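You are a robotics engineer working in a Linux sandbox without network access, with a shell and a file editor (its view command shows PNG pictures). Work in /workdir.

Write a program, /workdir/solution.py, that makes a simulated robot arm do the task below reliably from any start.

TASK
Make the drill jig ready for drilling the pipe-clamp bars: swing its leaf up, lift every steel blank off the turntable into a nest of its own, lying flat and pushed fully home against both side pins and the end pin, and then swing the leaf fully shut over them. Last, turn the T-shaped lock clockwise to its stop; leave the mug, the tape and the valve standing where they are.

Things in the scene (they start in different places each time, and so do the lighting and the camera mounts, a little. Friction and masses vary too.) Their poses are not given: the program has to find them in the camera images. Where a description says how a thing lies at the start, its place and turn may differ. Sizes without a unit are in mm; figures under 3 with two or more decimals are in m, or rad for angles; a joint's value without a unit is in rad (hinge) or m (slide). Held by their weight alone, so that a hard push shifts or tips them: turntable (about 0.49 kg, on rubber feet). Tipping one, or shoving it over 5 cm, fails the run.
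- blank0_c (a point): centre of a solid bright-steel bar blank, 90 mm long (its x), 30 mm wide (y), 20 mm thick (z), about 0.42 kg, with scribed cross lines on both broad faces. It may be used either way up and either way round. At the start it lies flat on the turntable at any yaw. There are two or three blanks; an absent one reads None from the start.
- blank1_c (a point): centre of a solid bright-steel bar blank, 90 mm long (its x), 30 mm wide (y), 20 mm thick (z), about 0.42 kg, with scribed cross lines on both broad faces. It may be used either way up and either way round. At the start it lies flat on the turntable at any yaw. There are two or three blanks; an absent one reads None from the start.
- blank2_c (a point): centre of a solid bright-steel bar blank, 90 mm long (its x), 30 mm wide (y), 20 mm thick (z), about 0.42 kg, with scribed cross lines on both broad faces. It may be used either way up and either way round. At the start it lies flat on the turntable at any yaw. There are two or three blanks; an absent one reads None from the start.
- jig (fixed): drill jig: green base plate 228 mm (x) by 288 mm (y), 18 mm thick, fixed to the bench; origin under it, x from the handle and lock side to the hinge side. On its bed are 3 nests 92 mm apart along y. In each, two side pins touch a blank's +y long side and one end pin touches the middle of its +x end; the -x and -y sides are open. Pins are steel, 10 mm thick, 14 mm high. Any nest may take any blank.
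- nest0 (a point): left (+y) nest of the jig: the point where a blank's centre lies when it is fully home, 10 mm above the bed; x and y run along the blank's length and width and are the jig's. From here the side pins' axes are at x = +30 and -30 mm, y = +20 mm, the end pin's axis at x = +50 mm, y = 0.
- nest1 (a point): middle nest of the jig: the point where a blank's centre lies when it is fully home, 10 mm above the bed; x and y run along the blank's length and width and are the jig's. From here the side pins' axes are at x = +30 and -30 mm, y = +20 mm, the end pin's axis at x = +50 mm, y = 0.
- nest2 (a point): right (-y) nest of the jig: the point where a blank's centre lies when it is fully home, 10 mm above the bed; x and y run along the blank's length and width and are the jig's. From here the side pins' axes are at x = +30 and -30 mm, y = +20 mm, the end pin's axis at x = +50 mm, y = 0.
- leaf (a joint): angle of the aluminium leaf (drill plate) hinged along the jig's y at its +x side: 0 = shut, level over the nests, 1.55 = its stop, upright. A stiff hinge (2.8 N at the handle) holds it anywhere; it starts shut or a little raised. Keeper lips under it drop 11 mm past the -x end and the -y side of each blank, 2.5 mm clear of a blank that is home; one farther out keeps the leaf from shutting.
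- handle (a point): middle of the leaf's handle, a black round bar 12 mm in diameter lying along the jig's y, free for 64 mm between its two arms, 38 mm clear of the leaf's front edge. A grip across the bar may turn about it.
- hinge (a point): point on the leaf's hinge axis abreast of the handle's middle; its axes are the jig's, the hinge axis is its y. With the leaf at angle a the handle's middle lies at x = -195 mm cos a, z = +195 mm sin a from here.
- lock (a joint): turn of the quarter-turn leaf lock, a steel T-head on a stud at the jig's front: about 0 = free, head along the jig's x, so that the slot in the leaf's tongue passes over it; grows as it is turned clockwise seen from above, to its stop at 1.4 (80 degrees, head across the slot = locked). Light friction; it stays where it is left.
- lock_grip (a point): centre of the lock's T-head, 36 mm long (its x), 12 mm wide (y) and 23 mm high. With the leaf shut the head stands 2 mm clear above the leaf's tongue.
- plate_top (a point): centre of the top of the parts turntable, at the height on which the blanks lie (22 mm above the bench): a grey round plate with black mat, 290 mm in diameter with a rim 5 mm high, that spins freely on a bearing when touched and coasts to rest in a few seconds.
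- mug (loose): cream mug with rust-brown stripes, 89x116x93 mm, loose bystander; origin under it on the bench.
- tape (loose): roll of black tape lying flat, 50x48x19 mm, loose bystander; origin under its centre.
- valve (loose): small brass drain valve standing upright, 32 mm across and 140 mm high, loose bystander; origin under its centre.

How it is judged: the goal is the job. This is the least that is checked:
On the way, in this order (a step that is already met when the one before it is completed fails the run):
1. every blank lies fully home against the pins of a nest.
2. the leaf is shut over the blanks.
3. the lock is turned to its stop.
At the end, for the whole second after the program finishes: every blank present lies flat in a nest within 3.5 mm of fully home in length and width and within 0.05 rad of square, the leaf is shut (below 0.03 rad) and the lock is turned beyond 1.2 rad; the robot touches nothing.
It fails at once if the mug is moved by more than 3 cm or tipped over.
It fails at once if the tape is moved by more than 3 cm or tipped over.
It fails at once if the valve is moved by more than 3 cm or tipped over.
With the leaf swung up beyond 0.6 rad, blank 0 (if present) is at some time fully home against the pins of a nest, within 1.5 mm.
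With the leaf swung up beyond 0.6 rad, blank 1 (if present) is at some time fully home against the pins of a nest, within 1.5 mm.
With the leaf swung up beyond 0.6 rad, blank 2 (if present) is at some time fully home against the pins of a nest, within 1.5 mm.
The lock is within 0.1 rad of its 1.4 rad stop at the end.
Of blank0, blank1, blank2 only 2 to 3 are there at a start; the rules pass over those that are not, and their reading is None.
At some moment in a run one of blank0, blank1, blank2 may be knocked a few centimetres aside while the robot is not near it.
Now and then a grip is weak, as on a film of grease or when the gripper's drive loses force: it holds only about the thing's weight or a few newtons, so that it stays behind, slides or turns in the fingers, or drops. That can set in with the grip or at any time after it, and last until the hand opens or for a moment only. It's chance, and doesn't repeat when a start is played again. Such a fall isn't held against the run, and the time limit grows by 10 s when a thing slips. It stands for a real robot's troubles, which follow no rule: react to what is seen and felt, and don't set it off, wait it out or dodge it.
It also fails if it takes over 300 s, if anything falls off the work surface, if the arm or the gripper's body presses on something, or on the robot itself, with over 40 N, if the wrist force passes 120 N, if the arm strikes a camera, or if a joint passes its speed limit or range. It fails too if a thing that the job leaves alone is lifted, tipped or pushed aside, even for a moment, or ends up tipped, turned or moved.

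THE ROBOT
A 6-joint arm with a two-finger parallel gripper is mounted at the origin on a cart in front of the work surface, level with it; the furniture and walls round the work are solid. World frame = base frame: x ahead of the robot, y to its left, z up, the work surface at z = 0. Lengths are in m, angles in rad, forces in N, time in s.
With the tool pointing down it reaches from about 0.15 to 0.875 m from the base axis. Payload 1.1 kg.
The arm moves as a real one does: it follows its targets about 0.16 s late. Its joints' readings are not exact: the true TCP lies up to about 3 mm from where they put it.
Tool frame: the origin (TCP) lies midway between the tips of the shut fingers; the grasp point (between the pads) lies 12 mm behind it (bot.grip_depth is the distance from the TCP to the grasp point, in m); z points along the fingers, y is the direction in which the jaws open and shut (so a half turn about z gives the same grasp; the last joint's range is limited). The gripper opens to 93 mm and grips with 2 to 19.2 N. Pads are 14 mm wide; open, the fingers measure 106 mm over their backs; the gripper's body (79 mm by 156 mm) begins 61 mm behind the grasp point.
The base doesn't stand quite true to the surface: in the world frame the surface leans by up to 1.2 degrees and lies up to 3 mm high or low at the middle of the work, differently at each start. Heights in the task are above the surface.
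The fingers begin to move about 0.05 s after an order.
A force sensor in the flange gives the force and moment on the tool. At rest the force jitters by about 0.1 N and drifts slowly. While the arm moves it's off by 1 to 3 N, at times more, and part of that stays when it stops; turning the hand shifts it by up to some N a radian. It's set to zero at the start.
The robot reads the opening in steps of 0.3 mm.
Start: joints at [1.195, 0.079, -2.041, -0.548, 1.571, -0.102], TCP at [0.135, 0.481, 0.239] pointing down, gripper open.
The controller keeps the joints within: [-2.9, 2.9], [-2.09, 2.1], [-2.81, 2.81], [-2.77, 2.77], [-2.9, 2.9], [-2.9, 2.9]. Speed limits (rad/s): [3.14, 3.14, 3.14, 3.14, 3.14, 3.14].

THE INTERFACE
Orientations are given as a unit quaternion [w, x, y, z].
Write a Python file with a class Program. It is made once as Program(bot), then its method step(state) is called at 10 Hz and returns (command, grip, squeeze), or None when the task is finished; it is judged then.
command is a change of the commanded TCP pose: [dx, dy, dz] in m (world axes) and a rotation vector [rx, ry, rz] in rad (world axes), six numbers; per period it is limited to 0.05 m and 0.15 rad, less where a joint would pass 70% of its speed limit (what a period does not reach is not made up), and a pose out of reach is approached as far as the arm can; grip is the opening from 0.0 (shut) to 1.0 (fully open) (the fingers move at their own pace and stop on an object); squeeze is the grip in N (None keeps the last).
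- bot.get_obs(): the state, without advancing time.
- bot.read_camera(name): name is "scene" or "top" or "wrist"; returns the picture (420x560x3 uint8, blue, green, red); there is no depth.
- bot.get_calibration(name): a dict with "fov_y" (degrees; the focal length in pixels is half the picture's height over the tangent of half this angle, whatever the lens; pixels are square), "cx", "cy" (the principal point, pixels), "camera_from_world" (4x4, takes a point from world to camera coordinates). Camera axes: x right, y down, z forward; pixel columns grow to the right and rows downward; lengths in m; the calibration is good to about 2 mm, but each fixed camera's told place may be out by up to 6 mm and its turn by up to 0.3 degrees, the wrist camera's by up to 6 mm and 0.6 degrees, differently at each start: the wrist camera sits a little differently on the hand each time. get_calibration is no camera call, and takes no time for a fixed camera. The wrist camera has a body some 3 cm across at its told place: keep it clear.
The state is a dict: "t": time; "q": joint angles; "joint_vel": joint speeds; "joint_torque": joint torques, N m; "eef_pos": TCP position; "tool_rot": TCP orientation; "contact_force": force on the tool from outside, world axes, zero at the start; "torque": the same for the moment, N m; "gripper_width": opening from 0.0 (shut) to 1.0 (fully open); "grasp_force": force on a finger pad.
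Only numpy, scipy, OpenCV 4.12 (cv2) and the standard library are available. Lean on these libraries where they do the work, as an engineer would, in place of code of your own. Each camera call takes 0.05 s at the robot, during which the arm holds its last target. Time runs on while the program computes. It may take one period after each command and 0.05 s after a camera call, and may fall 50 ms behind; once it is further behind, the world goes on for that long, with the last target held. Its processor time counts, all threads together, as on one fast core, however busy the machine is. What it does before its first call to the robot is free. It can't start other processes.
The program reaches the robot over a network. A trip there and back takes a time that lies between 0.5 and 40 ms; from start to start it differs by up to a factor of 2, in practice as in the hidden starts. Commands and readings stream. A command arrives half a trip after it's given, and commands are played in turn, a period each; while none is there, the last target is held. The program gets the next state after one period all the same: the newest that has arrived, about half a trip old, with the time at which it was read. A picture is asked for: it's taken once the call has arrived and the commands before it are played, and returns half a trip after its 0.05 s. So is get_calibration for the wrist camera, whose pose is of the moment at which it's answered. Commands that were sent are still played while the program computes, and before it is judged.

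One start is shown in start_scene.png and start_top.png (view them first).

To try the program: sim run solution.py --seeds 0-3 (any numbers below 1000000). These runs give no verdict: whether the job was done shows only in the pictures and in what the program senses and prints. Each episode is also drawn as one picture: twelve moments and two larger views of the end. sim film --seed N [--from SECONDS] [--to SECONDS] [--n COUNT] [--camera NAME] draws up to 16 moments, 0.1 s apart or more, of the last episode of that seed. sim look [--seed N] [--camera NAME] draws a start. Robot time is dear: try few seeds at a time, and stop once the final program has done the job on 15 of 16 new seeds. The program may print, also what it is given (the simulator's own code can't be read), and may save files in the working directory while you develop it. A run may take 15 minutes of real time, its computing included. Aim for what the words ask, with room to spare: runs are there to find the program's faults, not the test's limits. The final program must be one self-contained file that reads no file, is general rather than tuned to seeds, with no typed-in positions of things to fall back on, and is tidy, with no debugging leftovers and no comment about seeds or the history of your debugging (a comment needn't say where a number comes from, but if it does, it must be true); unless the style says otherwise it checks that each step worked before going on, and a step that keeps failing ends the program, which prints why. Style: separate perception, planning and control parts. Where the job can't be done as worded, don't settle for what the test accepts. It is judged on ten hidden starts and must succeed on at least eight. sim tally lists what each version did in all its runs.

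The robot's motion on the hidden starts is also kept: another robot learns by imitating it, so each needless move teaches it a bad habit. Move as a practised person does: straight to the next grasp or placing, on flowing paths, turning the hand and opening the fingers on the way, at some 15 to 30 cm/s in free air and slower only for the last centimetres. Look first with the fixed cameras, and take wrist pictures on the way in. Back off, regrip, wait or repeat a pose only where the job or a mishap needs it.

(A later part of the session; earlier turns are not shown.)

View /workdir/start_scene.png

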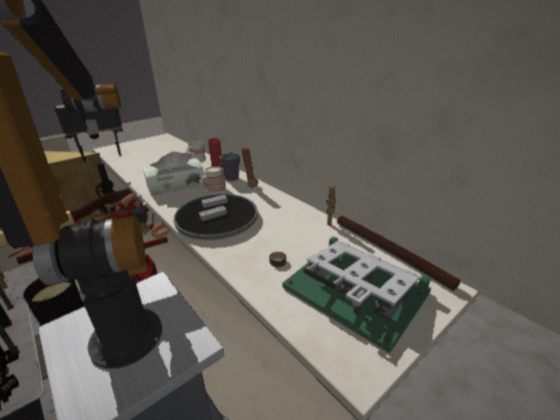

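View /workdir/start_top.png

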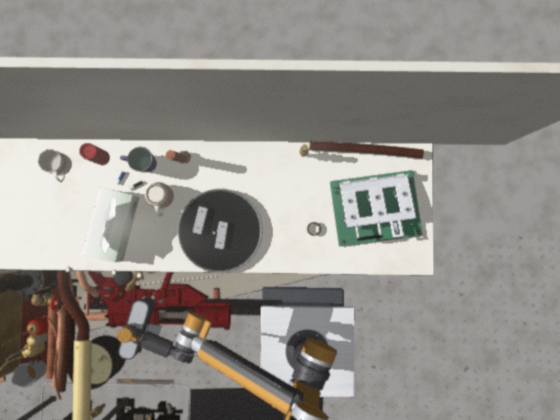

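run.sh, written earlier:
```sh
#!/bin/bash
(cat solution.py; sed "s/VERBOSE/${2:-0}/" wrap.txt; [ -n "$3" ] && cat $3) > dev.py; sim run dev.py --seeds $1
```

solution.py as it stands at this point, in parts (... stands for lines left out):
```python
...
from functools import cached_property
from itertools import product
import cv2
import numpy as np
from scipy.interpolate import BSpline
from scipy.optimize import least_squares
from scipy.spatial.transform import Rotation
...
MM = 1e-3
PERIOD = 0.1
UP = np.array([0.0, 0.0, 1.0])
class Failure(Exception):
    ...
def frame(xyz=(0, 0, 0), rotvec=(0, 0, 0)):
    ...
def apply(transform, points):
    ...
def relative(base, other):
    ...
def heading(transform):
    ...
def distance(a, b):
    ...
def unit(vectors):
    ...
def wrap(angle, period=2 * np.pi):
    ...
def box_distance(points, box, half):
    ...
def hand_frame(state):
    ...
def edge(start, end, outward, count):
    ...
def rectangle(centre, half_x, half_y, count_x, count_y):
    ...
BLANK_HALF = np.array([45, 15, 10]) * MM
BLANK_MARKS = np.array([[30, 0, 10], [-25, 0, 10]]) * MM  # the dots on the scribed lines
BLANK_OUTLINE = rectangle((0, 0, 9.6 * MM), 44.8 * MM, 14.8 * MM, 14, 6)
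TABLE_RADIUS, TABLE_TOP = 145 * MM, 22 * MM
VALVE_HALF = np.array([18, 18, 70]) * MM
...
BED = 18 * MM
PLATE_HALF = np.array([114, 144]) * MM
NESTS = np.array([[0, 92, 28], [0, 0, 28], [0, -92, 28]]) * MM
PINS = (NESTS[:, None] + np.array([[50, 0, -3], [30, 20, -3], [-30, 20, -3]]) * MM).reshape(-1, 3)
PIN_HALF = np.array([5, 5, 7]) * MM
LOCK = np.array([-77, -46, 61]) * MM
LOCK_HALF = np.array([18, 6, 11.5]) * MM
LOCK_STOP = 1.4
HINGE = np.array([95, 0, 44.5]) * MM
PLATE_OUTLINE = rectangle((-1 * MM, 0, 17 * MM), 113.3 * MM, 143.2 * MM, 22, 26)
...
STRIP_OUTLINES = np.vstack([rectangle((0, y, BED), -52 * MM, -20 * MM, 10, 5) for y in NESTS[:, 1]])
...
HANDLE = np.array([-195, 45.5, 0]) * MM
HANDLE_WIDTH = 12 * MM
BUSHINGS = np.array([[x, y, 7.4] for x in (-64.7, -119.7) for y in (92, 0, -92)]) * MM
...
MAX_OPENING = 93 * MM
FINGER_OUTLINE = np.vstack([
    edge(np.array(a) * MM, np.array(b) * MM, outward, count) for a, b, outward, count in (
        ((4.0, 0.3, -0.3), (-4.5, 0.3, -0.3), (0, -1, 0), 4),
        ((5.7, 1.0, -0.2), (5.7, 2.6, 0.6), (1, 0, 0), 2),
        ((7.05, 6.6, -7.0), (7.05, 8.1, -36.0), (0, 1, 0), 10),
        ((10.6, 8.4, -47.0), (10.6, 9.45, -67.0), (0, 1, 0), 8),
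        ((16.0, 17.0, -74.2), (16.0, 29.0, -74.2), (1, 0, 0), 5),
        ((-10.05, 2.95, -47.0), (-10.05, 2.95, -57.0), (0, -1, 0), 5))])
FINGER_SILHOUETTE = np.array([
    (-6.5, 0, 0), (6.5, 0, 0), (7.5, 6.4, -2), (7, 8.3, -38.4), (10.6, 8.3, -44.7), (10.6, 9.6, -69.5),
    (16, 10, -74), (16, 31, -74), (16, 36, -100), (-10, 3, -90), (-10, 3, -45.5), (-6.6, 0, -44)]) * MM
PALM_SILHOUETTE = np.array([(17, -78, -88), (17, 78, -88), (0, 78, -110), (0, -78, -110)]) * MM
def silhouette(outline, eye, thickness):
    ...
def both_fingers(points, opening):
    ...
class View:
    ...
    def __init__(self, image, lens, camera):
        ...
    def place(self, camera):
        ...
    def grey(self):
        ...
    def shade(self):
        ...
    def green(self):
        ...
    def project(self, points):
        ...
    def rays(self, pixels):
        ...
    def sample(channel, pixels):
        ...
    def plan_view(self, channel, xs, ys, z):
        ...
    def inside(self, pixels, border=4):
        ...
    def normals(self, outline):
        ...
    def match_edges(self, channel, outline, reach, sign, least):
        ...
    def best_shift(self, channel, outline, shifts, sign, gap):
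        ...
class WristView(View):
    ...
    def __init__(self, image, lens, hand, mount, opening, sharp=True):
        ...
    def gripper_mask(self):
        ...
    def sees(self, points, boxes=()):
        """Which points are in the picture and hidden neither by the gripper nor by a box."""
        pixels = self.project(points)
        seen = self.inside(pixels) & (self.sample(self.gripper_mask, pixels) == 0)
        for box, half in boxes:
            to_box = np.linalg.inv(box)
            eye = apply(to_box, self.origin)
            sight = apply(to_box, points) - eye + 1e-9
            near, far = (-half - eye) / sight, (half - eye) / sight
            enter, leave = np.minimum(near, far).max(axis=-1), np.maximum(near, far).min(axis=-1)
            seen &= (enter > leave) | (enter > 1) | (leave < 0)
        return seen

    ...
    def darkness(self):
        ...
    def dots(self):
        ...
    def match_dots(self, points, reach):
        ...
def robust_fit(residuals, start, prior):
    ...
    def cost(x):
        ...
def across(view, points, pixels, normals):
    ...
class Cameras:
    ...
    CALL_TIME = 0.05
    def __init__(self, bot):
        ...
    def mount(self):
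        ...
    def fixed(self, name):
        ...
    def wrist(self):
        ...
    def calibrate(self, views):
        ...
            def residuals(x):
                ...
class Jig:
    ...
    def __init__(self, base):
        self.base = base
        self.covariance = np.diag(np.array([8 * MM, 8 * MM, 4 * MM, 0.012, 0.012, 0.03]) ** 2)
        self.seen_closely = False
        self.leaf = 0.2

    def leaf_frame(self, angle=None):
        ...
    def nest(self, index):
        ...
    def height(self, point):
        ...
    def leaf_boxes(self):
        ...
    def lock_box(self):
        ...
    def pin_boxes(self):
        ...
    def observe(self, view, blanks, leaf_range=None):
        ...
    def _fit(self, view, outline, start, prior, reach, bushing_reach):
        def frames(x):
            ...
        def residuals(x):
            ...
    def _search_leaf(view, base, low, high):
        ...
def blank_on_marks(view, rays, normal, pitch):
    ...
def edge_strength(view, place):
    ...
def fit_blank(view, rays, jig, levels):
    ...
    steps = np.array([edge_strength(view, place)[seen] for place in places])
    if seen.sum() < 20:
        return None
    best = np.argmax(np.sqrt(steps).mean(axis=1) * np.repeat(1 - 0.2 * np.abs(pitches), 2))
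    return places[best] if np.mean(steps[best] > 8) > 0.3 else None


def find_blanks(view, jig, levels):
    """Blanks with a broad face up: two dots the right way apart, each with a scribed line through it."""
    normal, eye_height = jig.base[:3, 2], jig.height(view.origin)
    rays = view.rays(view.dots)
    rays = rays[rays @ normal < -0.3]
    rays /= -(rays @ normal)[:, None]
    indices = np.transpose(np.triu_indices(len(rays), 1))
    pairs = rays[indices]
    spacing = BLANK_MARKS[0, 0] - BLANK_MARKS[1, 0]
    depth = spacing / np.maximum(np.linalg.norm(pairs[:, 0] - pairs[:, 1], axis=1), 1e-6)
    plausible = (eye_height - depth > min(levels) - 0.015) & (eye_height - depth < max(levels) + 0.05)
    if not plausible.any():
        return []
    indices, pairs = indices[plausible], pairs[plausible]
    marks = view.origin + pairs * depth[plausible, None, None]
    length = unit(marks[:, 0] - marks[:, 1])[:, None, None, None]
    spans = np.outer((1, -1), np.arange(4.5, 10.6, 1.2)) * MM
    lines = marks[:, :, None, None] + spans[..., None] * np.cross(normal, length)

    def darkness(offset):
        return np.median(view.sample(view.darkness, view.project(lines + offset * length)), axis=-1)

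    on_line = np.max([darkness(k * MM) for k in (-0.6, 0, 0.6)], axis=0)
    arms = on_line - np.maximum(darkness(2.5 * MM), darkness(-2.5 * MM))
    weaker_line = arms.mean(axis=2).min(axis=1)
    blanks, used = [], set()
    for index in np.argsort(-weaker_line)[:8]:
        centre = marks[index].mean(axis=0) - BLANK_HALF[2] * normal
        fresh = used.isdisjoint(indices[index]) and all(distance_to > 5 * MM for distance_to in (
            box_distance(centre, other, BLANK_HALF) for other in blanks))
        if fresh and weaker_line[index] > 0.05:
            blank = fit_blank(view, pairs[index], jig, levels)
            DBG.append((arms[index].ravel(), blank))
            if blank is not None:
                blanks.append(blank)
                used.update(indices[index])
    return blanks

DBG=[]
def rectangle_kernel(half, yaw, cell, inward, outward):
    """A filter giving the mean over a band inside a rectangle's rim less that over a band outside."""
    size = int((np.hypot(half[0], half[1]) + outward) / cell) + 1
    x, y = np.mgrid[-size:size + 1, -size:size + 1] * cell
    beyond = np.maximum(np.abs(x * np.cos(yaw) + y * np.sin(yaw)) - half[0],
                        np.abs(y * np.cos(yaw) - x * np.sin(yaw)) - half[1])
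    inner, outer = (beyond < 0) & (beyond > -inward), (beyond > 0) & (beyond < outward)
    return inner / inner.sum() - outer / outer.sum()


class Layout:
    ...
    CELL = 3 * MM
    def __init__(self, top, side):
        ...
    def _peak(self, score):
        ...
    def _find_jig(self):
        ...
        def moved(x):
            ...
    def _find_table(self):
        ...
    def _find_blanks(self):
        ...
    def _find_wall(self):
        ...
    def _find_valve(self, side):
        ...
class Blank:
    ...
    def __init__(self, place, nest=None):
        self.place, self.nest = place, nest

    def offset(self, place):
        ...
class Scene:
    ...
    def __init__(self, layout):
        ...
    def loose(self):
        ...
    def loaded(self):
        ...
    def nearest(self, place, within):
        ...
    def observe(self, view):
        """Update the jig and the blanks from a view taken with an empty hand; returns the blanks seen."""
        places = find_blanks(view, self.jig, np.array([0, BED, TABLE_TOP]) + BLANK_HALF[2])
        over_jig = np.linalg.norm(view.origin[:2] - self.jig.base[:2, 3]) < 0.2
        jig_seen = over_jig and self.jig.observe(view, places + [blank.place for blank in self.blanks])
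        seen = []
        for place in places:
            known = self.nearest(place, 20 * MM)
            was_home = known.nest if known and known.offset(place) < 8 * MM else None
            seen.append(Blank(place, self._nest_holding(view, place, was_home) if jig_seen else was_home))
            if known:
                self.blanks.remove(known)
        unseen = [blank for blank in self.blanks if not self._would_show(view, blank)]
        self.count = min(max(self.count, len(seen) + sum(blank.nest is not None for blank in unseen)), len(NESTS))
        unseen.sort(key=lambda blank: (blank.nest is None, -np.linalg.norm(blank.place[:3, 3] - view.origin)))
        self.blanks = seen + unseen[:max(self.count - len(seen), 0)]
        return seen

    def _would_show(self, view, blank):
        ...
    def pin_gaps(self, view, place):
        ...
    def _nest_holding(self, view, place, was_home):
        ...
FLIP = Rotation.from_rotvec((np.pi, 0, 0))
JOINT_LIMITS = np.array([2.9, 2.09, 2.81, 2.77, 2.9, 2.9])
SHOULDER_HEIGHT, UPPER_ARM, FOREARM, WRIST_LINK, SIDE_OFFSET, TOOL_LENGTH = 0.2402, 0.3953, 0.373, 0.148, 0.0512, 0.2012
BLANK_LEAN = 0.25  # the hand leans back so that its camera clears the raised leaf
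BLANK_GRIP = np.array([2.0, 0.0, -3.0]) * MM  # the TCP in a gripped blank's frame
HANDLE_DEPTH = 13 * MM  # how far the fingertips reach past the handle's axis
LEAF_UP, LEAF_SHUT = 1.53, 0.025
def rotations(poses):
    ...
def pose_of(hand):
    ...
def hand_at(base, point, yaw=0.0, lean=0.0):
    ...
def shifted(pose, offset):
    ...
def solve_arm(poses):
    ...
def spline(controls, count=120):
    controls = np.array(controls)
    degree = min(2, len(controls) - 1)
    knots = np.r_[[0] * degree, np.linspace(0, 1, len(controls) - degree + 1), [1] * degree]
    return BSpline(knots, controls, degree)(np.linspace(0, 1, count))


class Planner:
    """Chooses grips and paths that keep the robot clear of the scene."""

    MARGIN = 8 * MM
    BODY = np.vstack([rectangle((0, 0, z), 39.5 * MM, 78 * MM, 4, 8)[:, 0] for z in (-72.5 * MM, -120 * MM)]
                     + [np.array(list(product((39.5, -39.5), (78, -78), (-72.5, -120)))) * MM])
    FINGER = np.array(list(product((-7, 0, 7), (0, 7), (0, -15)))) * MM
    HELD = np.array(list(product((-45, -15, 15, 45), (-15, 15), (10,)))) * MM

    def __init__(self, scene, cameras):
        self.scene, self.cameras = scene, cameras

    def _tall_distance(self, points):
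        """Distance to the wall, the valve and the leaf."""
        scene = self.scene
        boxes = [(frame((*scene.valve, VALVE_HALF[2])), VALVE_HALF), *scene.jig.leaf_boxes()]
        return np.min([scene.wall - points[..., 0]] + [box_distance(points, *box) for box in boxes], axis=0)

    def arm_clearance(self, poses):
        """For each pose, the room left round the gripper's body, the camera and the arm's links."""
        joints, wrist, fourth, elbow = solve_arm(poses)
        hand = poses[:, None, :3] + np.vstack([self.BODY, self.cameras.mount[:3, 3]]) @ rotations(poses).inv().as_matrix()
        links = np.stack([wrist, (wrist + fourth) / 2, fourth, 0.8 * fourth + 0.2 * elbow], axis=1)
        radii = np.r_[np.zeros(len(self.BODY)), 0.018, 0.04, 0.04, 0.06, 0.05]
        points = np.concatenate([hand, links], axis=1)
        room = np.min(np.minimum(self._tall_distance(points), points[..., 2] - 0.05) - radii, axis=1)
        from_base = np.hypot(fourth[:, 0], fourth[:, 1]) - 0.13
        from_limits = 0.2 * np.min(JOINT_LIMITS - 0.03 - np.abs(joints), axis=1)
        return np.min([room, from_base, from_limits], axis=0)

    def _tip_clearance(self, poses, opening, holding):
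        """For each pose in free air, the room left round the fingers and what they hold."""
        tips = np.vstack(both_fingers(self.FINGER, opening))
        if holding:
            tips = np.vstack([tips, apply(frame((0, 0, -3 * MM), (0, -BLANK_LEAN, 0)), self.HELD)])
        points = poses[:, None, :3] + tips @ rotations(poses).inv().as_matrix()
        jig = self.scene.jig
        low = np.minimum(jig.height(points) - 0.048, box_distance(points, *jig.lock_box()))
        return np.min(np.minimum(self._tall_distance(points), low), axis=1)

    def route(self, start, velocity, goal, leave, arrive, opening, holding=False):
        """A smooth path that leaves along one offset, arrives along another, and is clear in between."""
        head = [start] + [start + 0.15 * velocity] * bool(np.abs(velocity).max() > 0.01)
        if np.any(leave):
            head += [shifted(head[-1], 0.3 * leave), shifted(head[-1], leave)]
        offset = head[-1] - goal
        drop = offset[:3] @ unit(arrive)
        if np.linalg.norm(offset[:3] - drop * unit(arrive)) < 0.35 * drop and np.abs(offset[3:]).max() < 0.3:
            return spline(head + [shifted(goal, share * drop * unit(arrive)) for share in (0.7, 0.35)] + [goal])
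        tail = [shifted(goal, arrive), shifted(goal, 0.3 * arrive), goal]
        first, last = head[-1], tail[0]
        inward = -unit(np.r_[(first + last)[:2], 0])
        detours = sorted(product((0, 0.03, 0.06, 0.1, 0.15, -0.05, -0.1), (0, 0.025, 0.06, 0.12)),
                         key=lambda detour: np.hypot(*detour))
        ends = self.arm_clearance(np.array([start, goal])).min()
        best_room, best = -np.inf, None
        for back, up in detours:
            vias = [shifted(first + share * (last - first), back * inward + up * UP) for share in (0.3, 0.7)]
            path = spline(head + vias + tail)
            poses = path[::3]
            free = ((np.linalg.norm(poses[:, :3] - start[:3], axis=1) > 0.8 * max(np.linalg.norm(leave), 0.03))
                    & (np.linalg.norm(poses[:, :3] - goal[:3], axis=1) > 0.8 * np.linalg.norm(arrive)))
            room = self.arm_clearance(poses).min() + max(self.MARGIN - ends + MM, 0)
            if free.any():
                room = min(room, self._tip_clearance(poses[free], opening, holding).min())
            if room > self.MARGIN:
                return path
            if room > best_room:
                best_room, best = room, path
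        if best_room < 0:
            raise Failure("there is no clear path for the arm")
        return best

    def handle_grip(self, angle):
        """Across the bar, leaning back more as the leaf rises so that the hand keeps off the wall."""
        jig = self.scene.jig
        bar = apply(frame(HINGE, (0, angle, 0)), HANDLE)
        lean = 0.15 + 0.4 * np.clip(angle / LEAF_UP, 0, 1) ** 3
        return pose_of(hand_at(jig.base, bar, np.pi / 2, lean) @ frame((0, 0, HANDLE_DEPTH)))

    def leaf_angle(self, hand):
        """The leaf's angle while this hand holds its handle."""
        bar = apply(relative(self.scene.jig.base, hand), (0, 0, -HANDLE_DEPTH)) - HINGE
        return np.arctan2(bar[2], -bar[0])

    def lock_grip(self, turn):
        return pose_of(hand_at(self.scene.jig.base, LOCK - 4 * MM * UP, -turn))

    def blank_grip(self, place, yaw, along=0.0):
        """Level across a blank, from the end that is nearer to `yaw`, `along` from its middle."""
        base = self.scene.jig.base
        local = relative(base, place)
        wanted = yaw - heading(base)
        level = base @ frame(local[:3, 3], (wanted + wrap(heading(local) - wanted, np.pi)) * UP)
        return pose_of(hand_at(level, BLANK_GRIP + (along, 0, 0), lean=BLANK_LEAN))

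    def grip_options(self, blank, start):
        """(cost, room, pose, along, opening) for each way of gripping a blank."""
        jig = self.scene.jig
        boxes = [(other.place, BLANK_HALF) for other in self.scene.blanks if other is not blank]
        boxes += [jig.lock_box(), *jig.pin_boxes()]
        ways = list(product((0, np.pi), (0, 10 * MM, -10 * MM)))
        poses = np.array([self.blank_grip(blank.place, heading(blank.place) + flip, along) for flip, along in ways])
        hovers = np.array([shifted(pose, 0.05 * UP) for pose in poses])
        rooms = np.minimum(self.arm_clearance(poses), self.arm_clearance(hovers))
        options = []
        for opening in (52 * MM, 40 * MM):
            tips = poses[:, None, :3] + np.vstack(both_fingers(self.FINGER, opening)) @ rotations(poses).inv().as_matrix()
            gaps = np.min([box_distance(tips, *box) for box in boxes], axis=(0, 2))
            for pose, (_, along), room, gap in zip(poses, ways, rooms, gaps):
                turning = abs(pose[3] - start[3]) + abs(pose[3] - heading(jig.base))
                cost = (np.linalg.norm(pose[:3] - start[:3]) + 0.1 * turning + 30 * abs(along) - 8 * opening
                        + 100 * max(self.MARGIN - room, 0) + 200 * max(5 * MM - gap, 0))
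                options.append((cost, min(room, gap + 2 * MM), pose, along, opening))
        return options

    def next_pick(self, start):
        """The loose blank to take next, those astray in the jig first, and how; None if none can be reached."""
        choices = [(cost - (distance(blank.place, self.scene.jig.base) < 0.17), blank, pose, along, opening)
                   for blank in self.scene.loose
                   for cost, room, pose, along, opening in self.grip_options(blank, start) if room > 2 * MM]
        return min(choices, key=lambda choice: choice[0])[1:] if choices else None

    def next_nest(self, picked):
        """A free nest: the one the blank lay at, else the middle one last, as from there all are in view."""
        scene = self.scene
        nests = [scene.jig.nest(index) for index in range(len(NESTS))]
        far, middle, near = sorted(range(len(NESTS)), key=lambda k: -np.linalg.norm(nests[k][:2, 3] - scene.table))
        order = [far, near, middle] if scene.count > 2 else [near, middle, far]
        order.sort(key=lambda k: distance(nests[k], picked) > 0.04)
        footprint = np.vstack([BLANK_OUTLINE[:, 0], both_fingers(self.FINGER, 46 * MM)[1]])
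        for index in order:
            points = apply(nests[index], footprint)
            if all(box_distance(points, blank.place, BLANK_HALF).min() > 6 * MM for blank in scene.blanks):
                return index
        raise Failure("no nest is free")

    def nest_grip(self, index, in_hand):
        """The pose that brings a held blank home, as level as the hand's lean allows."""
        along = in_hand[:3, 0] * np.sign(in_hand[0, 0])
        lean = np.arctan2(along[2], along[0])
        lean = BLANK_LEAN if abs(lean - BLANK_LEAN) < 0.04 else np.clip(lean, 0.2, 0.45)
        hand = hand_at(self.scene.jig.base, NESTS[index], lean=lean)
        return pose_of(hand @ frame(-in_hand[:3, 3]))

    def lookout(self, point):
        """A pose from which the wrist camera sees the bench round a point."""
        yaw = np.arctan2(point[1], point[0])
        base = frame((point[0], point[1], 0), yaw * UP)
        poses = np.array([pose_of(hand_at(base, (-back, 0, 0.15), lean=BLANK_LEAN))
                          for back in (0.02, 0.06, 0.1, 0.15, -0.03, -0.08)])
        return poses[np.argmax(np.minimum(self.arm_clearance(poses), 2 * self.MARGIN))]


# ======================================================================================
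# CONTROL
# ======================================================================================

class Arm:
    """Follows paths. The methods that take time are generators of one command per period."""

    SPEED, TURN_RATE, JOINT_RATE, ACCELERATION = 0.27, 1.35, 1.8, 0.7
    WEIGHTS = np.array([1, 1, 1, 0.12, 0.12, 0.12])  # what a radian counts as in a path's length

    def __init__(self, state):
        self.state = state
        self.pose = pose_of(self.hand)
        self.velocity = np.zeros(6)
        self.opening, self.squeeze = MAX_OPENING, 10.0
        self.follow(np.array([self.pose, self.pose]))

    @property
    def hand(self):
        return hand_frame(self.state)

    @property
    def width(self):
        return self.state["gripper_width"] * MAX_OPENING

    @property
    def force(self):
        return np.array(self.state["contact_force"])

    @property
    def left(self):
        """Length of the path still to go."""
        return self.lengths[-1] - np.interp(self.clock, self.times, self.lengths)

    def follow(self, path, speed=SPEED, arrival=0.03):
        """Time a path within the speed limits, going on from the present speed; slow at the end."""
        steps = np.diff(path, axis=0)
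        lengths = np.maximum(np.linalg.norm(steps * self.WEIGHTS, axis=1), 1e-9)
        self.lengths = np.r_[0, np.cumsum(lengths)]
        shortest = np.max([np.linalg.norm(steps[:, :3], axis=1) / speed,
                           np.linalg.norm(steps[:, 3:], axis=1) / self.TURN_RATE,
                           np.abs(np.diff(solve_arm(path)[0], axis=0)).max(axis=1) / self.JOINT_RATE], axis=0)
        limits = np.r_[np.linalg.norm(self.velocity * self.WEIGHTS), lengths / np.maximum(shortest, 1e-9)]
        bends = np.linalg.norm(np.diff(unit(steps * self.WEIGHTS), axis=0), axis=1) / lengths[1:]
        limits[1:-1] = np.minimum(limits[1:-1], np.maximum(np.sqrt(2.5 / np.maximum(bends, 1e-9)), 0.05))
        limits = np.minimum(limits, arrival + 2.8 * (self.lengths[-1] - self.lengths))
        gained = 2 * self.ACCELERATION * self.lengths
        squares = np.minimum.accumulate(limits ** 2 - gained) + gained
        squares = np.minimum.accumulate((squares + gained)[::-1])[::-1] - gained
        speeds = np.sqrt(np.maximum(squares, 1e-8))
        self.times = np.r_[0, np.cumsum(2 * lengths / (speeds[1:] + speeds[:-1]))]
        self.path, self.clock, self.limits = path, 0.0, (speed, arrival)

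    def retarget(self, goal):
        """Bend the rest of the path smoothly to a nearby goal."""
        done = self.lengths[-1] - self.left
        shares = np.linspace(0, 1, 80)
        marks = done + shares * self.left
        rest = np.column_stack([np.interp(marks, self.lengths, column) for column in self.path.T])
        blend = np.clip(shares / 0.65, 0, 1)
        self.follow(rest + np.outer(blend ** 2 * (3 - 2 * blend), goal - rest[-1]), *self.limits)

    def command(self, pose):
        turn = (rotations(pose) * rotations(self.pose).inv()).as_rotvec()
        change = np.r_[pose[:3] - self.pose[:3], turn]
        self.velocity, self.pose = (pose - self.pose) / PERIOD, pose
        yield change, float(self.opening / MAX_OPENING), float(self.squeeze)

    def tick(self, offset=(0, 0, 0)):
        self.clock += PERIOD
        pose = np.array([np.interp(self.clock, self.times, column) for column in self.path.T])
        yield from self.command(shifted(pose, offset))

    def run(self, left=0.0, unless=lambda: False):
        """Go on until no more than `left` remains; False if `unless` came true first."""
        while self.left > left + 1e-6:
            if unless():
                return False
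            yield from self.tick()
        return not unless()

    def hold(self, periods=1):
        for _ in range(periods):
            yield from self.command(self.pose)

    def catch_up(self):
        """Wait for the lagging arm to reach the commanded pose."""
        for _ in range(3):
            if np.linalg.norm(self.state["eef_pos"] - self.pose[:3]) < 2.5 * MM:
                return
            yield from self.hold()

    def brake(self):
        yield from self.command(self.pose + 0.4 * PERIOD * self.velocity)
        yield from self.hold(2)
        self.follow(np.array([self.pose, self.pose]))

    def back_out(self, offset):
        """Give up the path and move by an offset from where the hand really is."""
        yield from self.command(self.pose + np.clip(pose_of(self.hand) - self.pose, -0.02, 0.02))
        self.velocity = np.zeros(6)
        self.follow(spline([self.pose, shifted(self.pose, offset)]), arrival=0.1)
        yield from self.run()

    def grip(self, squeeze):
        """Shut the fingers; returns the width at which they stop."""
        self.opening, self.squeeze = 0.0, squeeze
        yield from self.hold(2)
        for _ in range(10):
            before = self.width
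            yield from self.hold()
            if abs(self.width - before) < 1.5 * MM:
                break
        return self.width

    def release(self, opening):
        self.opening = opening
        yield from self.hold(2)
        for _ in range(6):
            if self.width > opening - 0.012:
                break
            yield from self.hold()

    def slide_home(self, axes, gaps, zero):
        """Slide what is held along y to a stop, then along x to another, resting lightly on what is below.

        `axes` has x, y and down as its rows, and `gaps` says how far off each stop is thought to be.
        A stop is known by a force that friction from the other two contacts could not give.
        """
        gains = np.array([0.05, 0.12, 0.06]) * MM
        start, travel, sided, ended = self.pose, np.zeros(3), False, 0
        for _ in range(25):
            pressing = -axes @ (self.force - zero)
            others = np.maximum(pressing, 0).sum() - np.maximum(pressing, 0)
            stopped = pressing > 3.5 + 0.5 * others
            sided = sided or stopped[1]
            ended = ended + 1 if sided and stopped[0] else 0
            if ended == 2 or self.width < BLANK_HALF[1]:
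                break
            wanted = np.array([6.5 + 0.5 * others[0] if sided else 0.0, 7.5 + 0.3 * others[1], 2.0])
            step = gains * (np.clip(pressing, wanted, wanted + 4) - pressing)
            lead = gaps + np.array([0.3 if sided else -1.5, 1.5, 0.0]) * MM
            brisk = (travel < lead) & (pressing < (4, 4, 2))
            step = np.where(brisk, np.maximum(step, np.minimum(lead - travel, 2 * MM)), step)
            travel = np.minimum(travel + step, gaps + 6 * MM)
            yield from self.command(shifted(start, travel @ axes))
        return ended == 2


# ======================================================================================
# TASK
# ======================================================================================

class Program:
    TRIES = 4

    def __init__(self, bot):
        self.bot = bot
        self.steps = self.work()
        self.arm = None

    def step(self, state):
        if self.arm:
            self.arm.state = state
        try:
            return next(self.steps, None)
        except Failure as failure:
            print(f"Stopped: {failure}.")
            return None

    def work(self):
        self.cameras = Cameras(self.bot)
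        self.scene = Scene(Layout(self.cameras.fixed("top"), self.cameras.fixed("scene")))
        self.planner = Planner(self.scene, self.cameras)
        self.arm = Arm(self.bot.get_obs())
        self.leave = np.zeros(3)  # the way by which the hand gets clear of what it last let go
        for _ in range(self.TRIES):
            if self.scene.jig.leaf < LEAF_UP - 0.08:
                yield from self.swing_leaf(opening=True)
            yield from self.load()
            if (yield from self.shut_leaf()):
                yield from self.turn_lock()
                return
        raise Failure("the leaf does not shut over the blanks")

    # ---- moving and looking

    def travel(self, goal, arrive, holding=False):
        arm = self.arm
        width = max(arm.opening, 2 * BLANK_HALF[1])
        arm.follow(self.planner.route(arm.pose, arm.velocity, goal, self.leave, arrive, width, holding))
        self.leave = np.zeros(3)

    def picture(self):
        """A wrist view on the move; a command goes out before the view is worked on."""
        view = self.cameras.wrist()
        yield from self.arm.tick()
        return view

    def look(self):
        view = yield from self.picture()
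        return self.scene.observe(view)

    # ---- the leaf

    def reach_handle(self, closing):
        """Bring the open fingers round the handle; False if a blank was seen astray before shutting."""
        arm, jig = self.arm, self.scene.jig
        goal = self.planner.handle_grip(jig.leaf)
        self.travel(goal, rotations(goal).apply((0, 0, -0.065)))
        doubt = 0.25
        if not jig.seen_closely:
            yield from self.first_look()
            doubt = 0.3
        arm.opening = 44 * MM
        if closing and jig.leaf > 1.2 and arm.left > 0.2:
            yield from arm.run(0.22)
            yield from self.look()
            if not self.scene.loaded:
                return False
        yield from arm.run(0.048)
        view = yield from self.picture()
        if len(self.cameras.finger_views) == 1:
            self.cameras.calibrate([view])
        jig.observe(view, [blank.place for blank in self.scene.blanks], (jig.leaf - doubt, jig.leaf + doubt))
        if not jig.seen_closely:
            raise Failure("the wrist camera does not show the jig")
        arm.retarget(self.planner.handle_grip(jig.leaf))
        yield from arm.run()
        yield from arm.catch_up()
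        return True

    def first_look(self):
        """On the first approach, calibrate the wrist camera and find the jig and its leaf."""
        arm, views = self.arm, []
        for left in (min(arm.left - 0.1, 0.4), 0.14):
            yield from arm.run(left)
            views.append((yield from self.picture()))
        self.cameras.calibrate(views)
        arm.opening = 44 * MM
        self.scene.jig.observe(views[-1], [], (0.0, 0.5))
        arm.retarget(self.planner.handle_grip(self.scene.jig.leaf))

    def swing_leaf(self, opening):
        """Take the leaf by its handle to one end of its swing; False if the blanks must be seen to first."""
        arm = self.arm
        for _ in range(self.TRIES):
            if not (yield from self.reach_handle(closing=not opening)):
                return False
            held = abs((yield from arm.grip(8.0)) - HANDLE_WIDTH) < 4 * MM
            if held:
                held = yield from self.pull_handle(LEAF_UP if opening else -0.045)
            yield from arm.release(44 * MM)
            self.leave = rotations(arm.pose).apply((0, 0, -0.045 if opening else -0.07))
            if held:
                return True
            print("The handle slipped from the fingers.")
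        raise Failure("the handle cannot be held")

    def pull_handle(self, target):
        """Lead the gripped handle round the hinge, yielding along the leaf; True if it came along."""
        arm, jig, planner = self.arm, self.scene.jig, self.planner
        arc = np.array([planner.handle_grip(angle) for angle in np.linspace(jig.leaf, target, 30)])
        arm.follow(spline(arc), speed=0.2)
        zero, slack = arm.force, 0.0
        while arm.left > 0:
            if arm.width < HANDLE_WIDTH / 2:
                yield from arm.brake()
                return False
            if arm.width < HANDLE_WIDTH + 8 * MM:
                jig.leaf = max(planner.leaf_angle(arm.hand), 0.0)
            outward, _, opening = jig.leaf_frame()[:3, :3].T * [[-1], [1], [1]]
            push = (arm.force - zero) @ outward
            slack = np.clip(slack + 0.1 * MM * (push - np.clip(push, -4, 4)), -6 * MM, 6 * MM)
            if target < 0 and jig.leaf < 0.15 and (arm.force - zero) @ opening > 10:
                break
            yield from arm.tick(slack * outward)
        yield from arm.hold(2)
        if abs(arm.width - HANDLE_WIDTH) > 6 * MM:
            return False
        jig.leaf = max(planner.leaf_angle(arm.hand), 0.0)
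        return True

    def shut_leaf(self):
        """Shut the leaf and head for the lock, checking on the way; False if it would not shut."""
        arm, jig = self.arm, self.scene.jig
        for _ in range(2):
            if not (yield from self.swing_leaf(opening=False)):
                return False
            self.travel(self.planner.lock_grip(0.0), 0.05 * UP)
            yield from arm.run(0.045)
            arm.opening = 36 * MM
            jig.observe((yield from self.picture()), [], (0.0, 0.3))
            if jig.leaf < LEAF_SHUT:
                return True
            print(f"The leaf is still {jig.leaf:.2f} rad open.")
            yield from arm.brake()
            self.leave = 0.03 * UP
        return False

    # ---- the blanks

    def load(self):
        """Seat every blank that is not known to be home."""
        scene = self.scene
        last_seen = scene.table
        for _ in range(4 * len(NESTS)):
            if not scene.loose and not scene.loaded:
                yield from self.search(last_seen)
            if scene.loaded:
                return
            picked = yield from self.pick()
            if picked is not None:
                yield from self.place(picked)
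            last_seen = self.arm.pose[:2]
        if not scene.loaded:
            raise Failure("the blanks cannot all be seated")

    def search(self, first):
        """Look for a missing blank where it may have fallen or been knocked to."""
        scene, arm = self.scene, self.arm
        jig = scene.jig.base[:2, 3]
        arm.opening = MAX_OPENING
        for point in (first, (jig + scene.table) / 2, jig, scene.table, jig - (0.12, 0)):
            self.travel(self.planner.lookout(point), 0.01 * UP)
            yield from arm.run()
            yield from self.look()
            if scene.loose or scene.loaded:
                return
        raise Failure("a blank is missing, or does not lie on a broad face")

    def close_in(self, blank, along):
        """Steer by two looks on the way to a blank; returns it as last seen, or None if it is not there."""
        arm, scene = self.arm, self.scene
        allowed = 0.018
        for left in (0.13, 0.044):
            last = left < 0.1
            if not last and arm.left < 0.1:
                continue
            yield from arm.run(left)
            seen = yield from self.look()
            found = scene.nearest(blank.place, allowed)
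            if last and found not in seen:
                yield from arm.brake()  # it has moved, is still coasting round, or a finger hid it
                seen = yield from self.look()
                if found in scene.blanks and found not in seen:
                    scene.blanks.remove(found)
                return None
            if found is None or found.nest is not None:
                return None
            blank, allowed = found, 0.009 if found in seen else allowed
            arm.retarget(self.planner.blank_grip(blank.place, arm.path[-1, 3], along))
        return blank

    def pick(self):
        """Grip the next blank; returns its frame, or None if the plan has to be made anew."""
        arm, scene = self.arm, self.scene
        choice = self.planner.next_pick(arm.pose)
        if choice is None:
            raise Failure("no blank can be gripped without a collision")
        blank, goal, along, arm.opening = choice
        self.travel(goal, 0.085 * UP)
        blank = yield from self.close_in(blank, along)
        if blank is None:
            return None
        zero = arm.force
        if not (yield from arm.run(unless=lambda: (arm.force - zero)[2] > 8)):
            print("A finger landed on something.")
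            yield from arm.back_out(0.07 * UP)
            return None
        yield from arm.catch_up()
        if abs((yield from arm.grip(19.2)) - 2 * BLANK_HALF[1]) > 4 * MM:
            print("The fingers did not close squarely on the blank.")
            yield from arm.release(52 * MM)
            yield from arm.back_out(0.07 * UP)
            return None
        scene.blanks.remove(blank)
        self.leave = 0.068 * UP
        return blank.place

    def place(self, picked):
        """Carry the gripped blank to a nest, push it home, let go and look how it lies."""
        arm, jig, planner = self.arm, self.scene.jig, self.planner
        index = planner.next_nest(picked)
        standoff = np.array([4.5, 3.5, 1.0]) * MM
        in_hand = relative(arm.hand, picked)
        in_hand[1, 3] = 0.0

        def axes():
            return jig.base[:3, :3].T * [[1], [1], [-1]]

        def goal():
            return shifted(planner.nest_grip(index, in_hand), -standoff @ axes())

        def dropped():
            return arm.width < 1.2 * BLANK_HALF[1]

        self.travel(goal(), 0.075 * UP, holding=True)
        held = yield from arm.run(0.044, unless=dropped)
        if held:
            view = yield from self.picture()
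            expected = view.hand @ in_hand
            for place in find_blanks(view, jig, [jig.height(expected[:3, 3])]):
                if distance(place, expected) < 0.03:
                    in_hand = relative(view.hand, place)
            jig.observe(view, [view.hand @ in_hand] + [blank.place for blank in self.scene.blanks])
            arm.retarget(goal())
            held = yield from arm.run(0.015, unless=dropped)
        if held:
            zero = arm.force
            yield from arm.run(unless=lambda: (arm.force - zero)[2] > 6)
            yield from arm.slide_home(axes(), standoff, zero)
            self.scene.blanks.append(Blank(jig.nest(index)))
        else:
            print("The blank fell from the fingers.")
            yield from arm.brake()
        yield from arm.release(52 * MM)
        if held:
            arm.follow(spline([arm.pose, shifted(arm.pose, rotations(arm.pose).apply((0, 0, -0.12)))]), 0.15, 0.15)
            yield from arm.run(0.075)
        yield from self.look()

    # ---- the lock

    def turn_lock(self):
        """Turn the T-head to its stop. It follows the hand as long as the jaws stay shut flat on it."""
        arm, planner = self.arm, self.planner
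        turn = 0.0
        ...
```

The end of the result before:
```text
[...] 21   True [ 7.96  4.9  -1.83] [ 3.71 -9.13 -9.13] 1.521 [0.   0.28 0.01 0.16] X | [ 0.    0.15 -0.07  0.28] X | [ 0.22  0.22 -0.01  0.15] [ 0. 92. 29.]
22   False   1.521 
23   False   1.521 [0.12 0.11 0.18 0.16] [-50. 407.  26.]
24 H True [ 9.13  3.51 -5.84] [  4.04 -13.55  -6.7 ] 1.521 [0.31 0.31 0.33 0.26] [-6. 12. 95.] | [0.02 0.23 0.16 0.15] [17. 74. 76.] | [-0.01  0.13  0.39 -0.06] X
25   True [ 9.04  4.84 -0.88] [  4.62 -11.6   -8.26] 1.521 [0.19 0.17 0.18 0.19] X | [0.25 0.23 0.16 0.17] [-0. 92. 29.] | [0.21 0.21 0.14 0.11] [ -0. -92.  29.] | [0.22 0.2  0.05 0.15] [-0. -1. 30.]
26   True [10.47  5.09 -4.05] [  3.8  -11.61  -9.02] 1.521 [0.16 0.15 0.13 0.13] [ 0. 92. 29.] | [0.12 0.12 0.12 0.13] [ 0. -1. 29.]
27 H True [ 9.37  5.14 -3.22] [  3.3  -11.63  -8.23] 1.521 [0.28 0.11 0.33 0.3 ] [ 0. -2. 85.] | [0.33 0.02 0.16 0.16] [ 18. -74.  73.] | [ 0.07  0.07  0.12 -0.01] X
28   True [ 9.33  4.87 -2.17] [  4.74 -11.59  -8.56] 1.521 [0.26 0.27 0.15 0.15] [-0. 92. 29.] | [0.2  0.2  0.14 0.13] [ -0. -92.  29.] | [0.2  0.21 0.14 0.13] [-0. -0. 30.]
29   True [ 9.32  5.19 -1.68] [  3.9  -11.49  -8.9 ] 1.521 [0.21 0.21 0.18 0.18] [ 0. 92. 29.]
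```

```bash
cd /workdir; python3 - <<'E'
exec(open('ed.py').read())
between("        centre = marks[index].mean(axis=0) - BLANK_HALF[2] * normal","def rectangle_kernel",'''        if weaker_line[index] > 0.05 and used.isdisjoint(indices[index]) and steel_between(view, marks[index], normal):
            blank = fit_blank(view, pairs[index], jig, levels)
            if blank is not None and all(distance(blank, other) > 18 * MM for other in blanks):
                blanks.append(blank)
                used.update(indices[index])
    return blanks


''')
rep("def find_blanks(",'''def steel_between(view, marks, normal):
    """Whether two dots lie on one grey face that is lighter than they are."""
    along = np.outer(np.r_[-0.18, np.linspace(0.12, 0.88, 14), 1.18], marks[1] - marks[0])
    points = np.vstack([marks[0] + along + k * MM * np.cross(normal, unit(along[1])) for k in (-8, 0, 8)])
    pixels = view.project(points[view.sees(points)])
    if len(pixels) < 20:
        return False
    dot = view.sample(view.grey, view.project(marks)).min()
    return np.mean((view.sample(view.grey, pixels) > 1.25 * dot + 5) & (view.sample(view.green, pixels) < 0.14)) > 0.93


def find_blanks(''')
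rep("        self.place, self.nest = place, nest\n","        self.place, self.nest = place, nest\n        self.misses = 0\n")
between("        unseen = [blank for blank in self.blanks if not","        return seen","""        for blank in self.blanks:
            if self._would_show(view, blank):
                blank.nest, blank.misses = None, blank.misses + 1
        unseen = [blank for blank in self.blanks if blank.misses < 2]
        self.count = min(max(self.count, len(seen) + sum(blank.nest is not None for blank in unseen)), len(NESTS))
        unseen.sort(key=lambda blank: (blank.misses, blank.nest is None, -distance(blank.place, view.hand)))
        self.blanks = seen + unseen[:max(self.count - len(seen), 0)]
""")
between("            self.scene.blanks.append(Blank(jig.nest(index)))","    # ---- the lock","""        yield from (self.inspect(index) if held else self.recover())

    def inspect(self, index):
        \"\"\"Let go of the blank in a nest and look, while rising, whether it lies home.\"\"\"
        arm = self.arm
        placed = Blank(self.scene.jig.nest(index))
        self.scene.blanks.append(placed)
        yield from arm.release(52 * MM)
        arm.follow(spline([arm.pose, shifted(arm.pose, rotations(arm.pose).apply((0, 0, -0.12)))]), 0.15, 0.15)
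        yield from arm.run(0.075)
        for _ in range(3):
            yield from self.look()
            if placed not in self.scene.blanks:  # a sighting has taken its place
                break

    def recover(self):
        print("The blank slipped from the fingers.")
        yield from self.arm.brake()
        yield from self.arm.release(52 * MM)
        yield from self.look()

""")
rep("            if not scene.loose and not scene.loaded:","            if len(scene.blanks) < scene.count:")
rep("            if scene.loose or scene.loaded:\n                return\n","            if len(scene.blanks) >= scene.count:\n                return\n")
rep("self.leaf = 0.2\n","self.leaf = 0.25\n");rep("(0.0, 0.5))","(0.0, 0.6))")
rep("for _ in range(4 * len(NESTS)):","for _ in range(7 * len(NESTS)):")
save()
E
./run.sh 1,11,20,23,13,10 0
```

```text
seed 1: ran (34.37 s, 0.5 s of it while the program computed)
  peaks (forces smoothed over 0.04 s; joint_speed as a share of its limit): {'wrist_N': 26.82, 'joint_speed': 0.43}
  printed:
      7.7  pic 3 (19 -438 35.8 y-2.44) known 2 / 2
      8.2  pic 4 (19 -439 37.0 y-2.44) (-80 -375 36.7 y0.24) known 2 / 2
     13.8  pic 6 n2[-0.05  0.05 -0.  ] known 2 / 2
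     15.2  pic 7 known 2 / 2
     15.6  pic 8 (16 -437 34.6 y-2.44) known 2 / 2
     22.7  pic 10 n1[0.09 0.16 0.09] n2[0.07 0.23 0.17] known 2 / 2
     23.3  pic 11 n1[0.24 0.33 0.25] n2[0.51 0.29 0.35] known 2 / 2
     33.0 turn_lock 3.5s None
    r3462947 cpu [0.02 0.02 0.05 0.54] mount [ 2.76 -3.1   0.3   3.    1.69  3.17] leaf 0.002
seed 11: ran (47.34 s, 0.43 s of it while the program computed)
  peaks (forces smoothed over 0.04 s; joint_speed as a share of its limit): {'wrist_N': 23.02, 'joint_speed': 0.43}
  printed:
      9.1  pic 3 (-96 501 31.7 y0.25) known 3 / 3
      9.4  pic 4 (-95 498 30.0 y0.25) (-184 416 29.5 y-0.80) (-54 409 30.6 y1.57) known 3 / 3
     16.6  pic 6 n2[0.19 0.09 0.07] known 3 / 3
     18.8  pic 7 known 3 / 3
     19.3  pic 8 known 3 / 3
     19.8  pic 9 (-93 495 25.9 y0.23) known 3 / 3
     19.9  pic 10 (-94 495 25.7 y0.23) known 3 / 3
     26.8  pic 12 n0[ 0.08  0.02 -0.14] known 3 / 3
     28.1  pic 13 known 3 / 3
     28.6  pic 14 (-182 413 27.1 y-0.81) known 3 / 3
     35.6  pic 16 n0[ 0.35 -0.65 -0.44] n2[0.38 0.8  0.83] n1[0.37 0.17 0.19] known 3 / 3
     36.4  pic 17 n0[ 0.42 -0.34 -0.17] n1[-0.1   0.27  0.49] known 3 / 3
     46.0 turn_lock 3.5s None
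    r3488208 cpu [0.03 0.03 0.04 0.46] mount [-2.   -4.53 -2.98  3.19 -6.35 -3.43] leaf 0.013
seed 20: ran (46.25 s, 0.47 s of it while the program computed)
  peaks (forces smoothed over 0.04 s; joint_speed as a share of its limit): {'wrist_N': 27.92, 'joint_speed': 0.43}
  printed:
      7.9  pic 3 (8 -415 36.5 y-2.29) known 3 / 3
      8.3  pic 4 (9 -416 36.8 y-2.29) (-48 -308 36.2 y2.99) known 3 / 3
     14.9  pic 6 n0[ 0.04 -0.06 -0.01] known 3 / 3
     16.8  pic 7 (9 -416 36.5 y-2.28) known 3 / 3
     17.3  pic 8 (10 -416 38.6 y-2.28) known 3 / 3
     17.8  pic 9 (-125 -382 36.8 y0.32) known 3 / 3
     18.1  pic 10 (-124 -382 37.1 y0.32) known 3 / 3
     18.9  pic 11 (10 -416 38.5 y-2.28) known 3 / 3
     19.4  pic 12 (-125 -382 36.8 y0.32) known 3 / 3
     19.5  pic 13 (-125 -382 36.7 y0.32) known 3 / 3
     25.9  pic 15 n2[0.02 0.07 0.04] known 3 / 3
     27.1  pic 16 known 3 / 3
     27.6  pic 17 (7 -415 34.4 y-2.29) known 3 / 3
     34.3  pic 19 n2[0.2  0.18 0.3 ] n1[0.2  0.09 0.13] n0[ 0.18 -0.16 -0.25] known 3 / 3
     35.0  pic 20 n0[ 0.05 -0.04 -0.21] n1[ 0.1  -0.02 -0.02] known 3 / 3
     44.9 turn_lock 3.6s None
    r3479123 cpu [0.03 0.03 0.05 0.51] mount [-1.75 -0.68  1.96  5.02  3.15  2.13] leaf 0.002
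seed 23: ran (47.97 s, 0.48 s of it while the program computed)
  peaks (forces smoothed over 0.04 s; joint_speed as a share of its limit): {'wrist_N': 22.85, 'joint_speed': 0.43}
  printed:
      9.4  pic 3 (-113 495 27.0 y-1.95) known 3 / 3
      9.9  pic 4 (-134 605 25.4 y-1.97) (-113 494 27.1 y-1.95) (-28 593 25.0 y1.22) known 3 / 3
     16.9  pic 6 n2[ 0.02 -0.09 -0.13] known 3 / 3
     19.5  pic 7 (-29 595 24.9 y1.21) (-134 607 26.0 y-1.98) known 3 / 3
     19.9  pic 8 (-137 602 25.8 y1.17) (-30 594 24.7 y1.21) known 3 / 3
     26.5  pic 10 n0[-0.14 -0.03  0.02] known 3 / 3
     28.4  pic 11 (-133 606 27.4 y-1.98) known 3 / 3
     28.9  pic 12 (-133 605 26.9 y-1.97) known 3 / 3
     36.2  pic 14 n0[-0.04 -0.24 -0.13] n2[-0.    0.16  0.1 ] n1[-0.03  0.01 -0.06] known 3 / 3
     37.0  pic 15 n1[0.14 0.31 0.33] n0[ 0.12 -0.23  0.06] known 3 / 3
     46.6 turn_lock 3.5s None
    r3482906 cpu [0.03 0.03 0.04 0.5 ] mount [-1.53 -2.93  4.54  4.99 -2.27 -3.87] leaf 0.001
seed 13: ran (36.08 s, 0.4 s of it while the program computed)
  peaks (forces smoothed over 0.04 s; joint_speed as a share of its limit): {'wrist_N': 31.35, 'joint_speed': 0.57}
  printed:
      7.8  pic 3 (-77 -370 37.5 y1.56) known 2 / 2
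      8.3  pic 4 (-76 -370 38.8 y1.56) known 2 / 2
     14.2 slide_home 2.5s False
     15.1  pic 6 n2[-0.02  0.04  0.05] known 2 / 2
     16.8  pic 7 (-69 -507 35.1 y-1.06) known 2 / 2
     17.2  pic 8 (-68 -507 37.0 y-1.06) known 2 / 2
     24.4  pic 10 n2[0.06 0.17 0.19] n1[0.12 0.07 0.05] known 2 / 2
     25.0  pic 11 n1[0.22 0.   0.04] known 2 / 2
     34.8 turn_lock 3.5s None
    r3512649 cpu [0.03 0.03 0.04 0.47] mount [-3.69 -2.67  2.91 -6.07 -4.07 -3.06] leaf 0.002
seed 10: ran (35.24 s, 0.42 s of it while the program computed)
  peaks (forces smoothed over 0.04 s; joint_speed as a share of its limit): {'wrist_N': 22.91, 'joint_speed': 0.43}
  printed:
      8.5  pic 3 (35 383 28.5 y-1.64) (-28 374 29.9 y-1.65) known 2 / 2
      9.0  pic 4 (35 380 28.7 y-1.64) known 2 / 2
     15.4  pic 6 n0[-0.07 -0.06 -0.06] known 2 / 2
     16.7  pic 7 (-27 372 30.6 y-1.65) known 2 / 2
     17.0  pic 8 (-27 370 28.3 y-1.65) known 2 / 2
     23.6  pic 10 n1[ 0.1  -0.04 -0.02] n0[ 0.18 -0.19 -0.19] known 2 / 2
     24.3  pic 11 n1[ 0.07 -0.01  0.18] n0[-0.01 -0.06 -0.18] known 2 / 2
     33.9 turn_lock 3.5s None
    r3523201 cpu [0.02 0.03 0.05 0.5 ] mount [ 2.   -3.26 -3.62  2.33  4.87  3.2 ] leaf 0.003
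seed 1 drawn, picture: /workdir/pics/film_24_1.png
seed 10 drawn, picture: /workdir/pics/film_24_10.png
seed 11 drawn, picture: /workdir/pics/film_24_11.png
seed 13 drawn, picture: /workdir/pics/film_24_13.png
seed 20 drawn, picture: /workdir/pics/film_24_20.png
seed 23 drawn, picture: /workdir/pics/film_24_23.png
6 run
```

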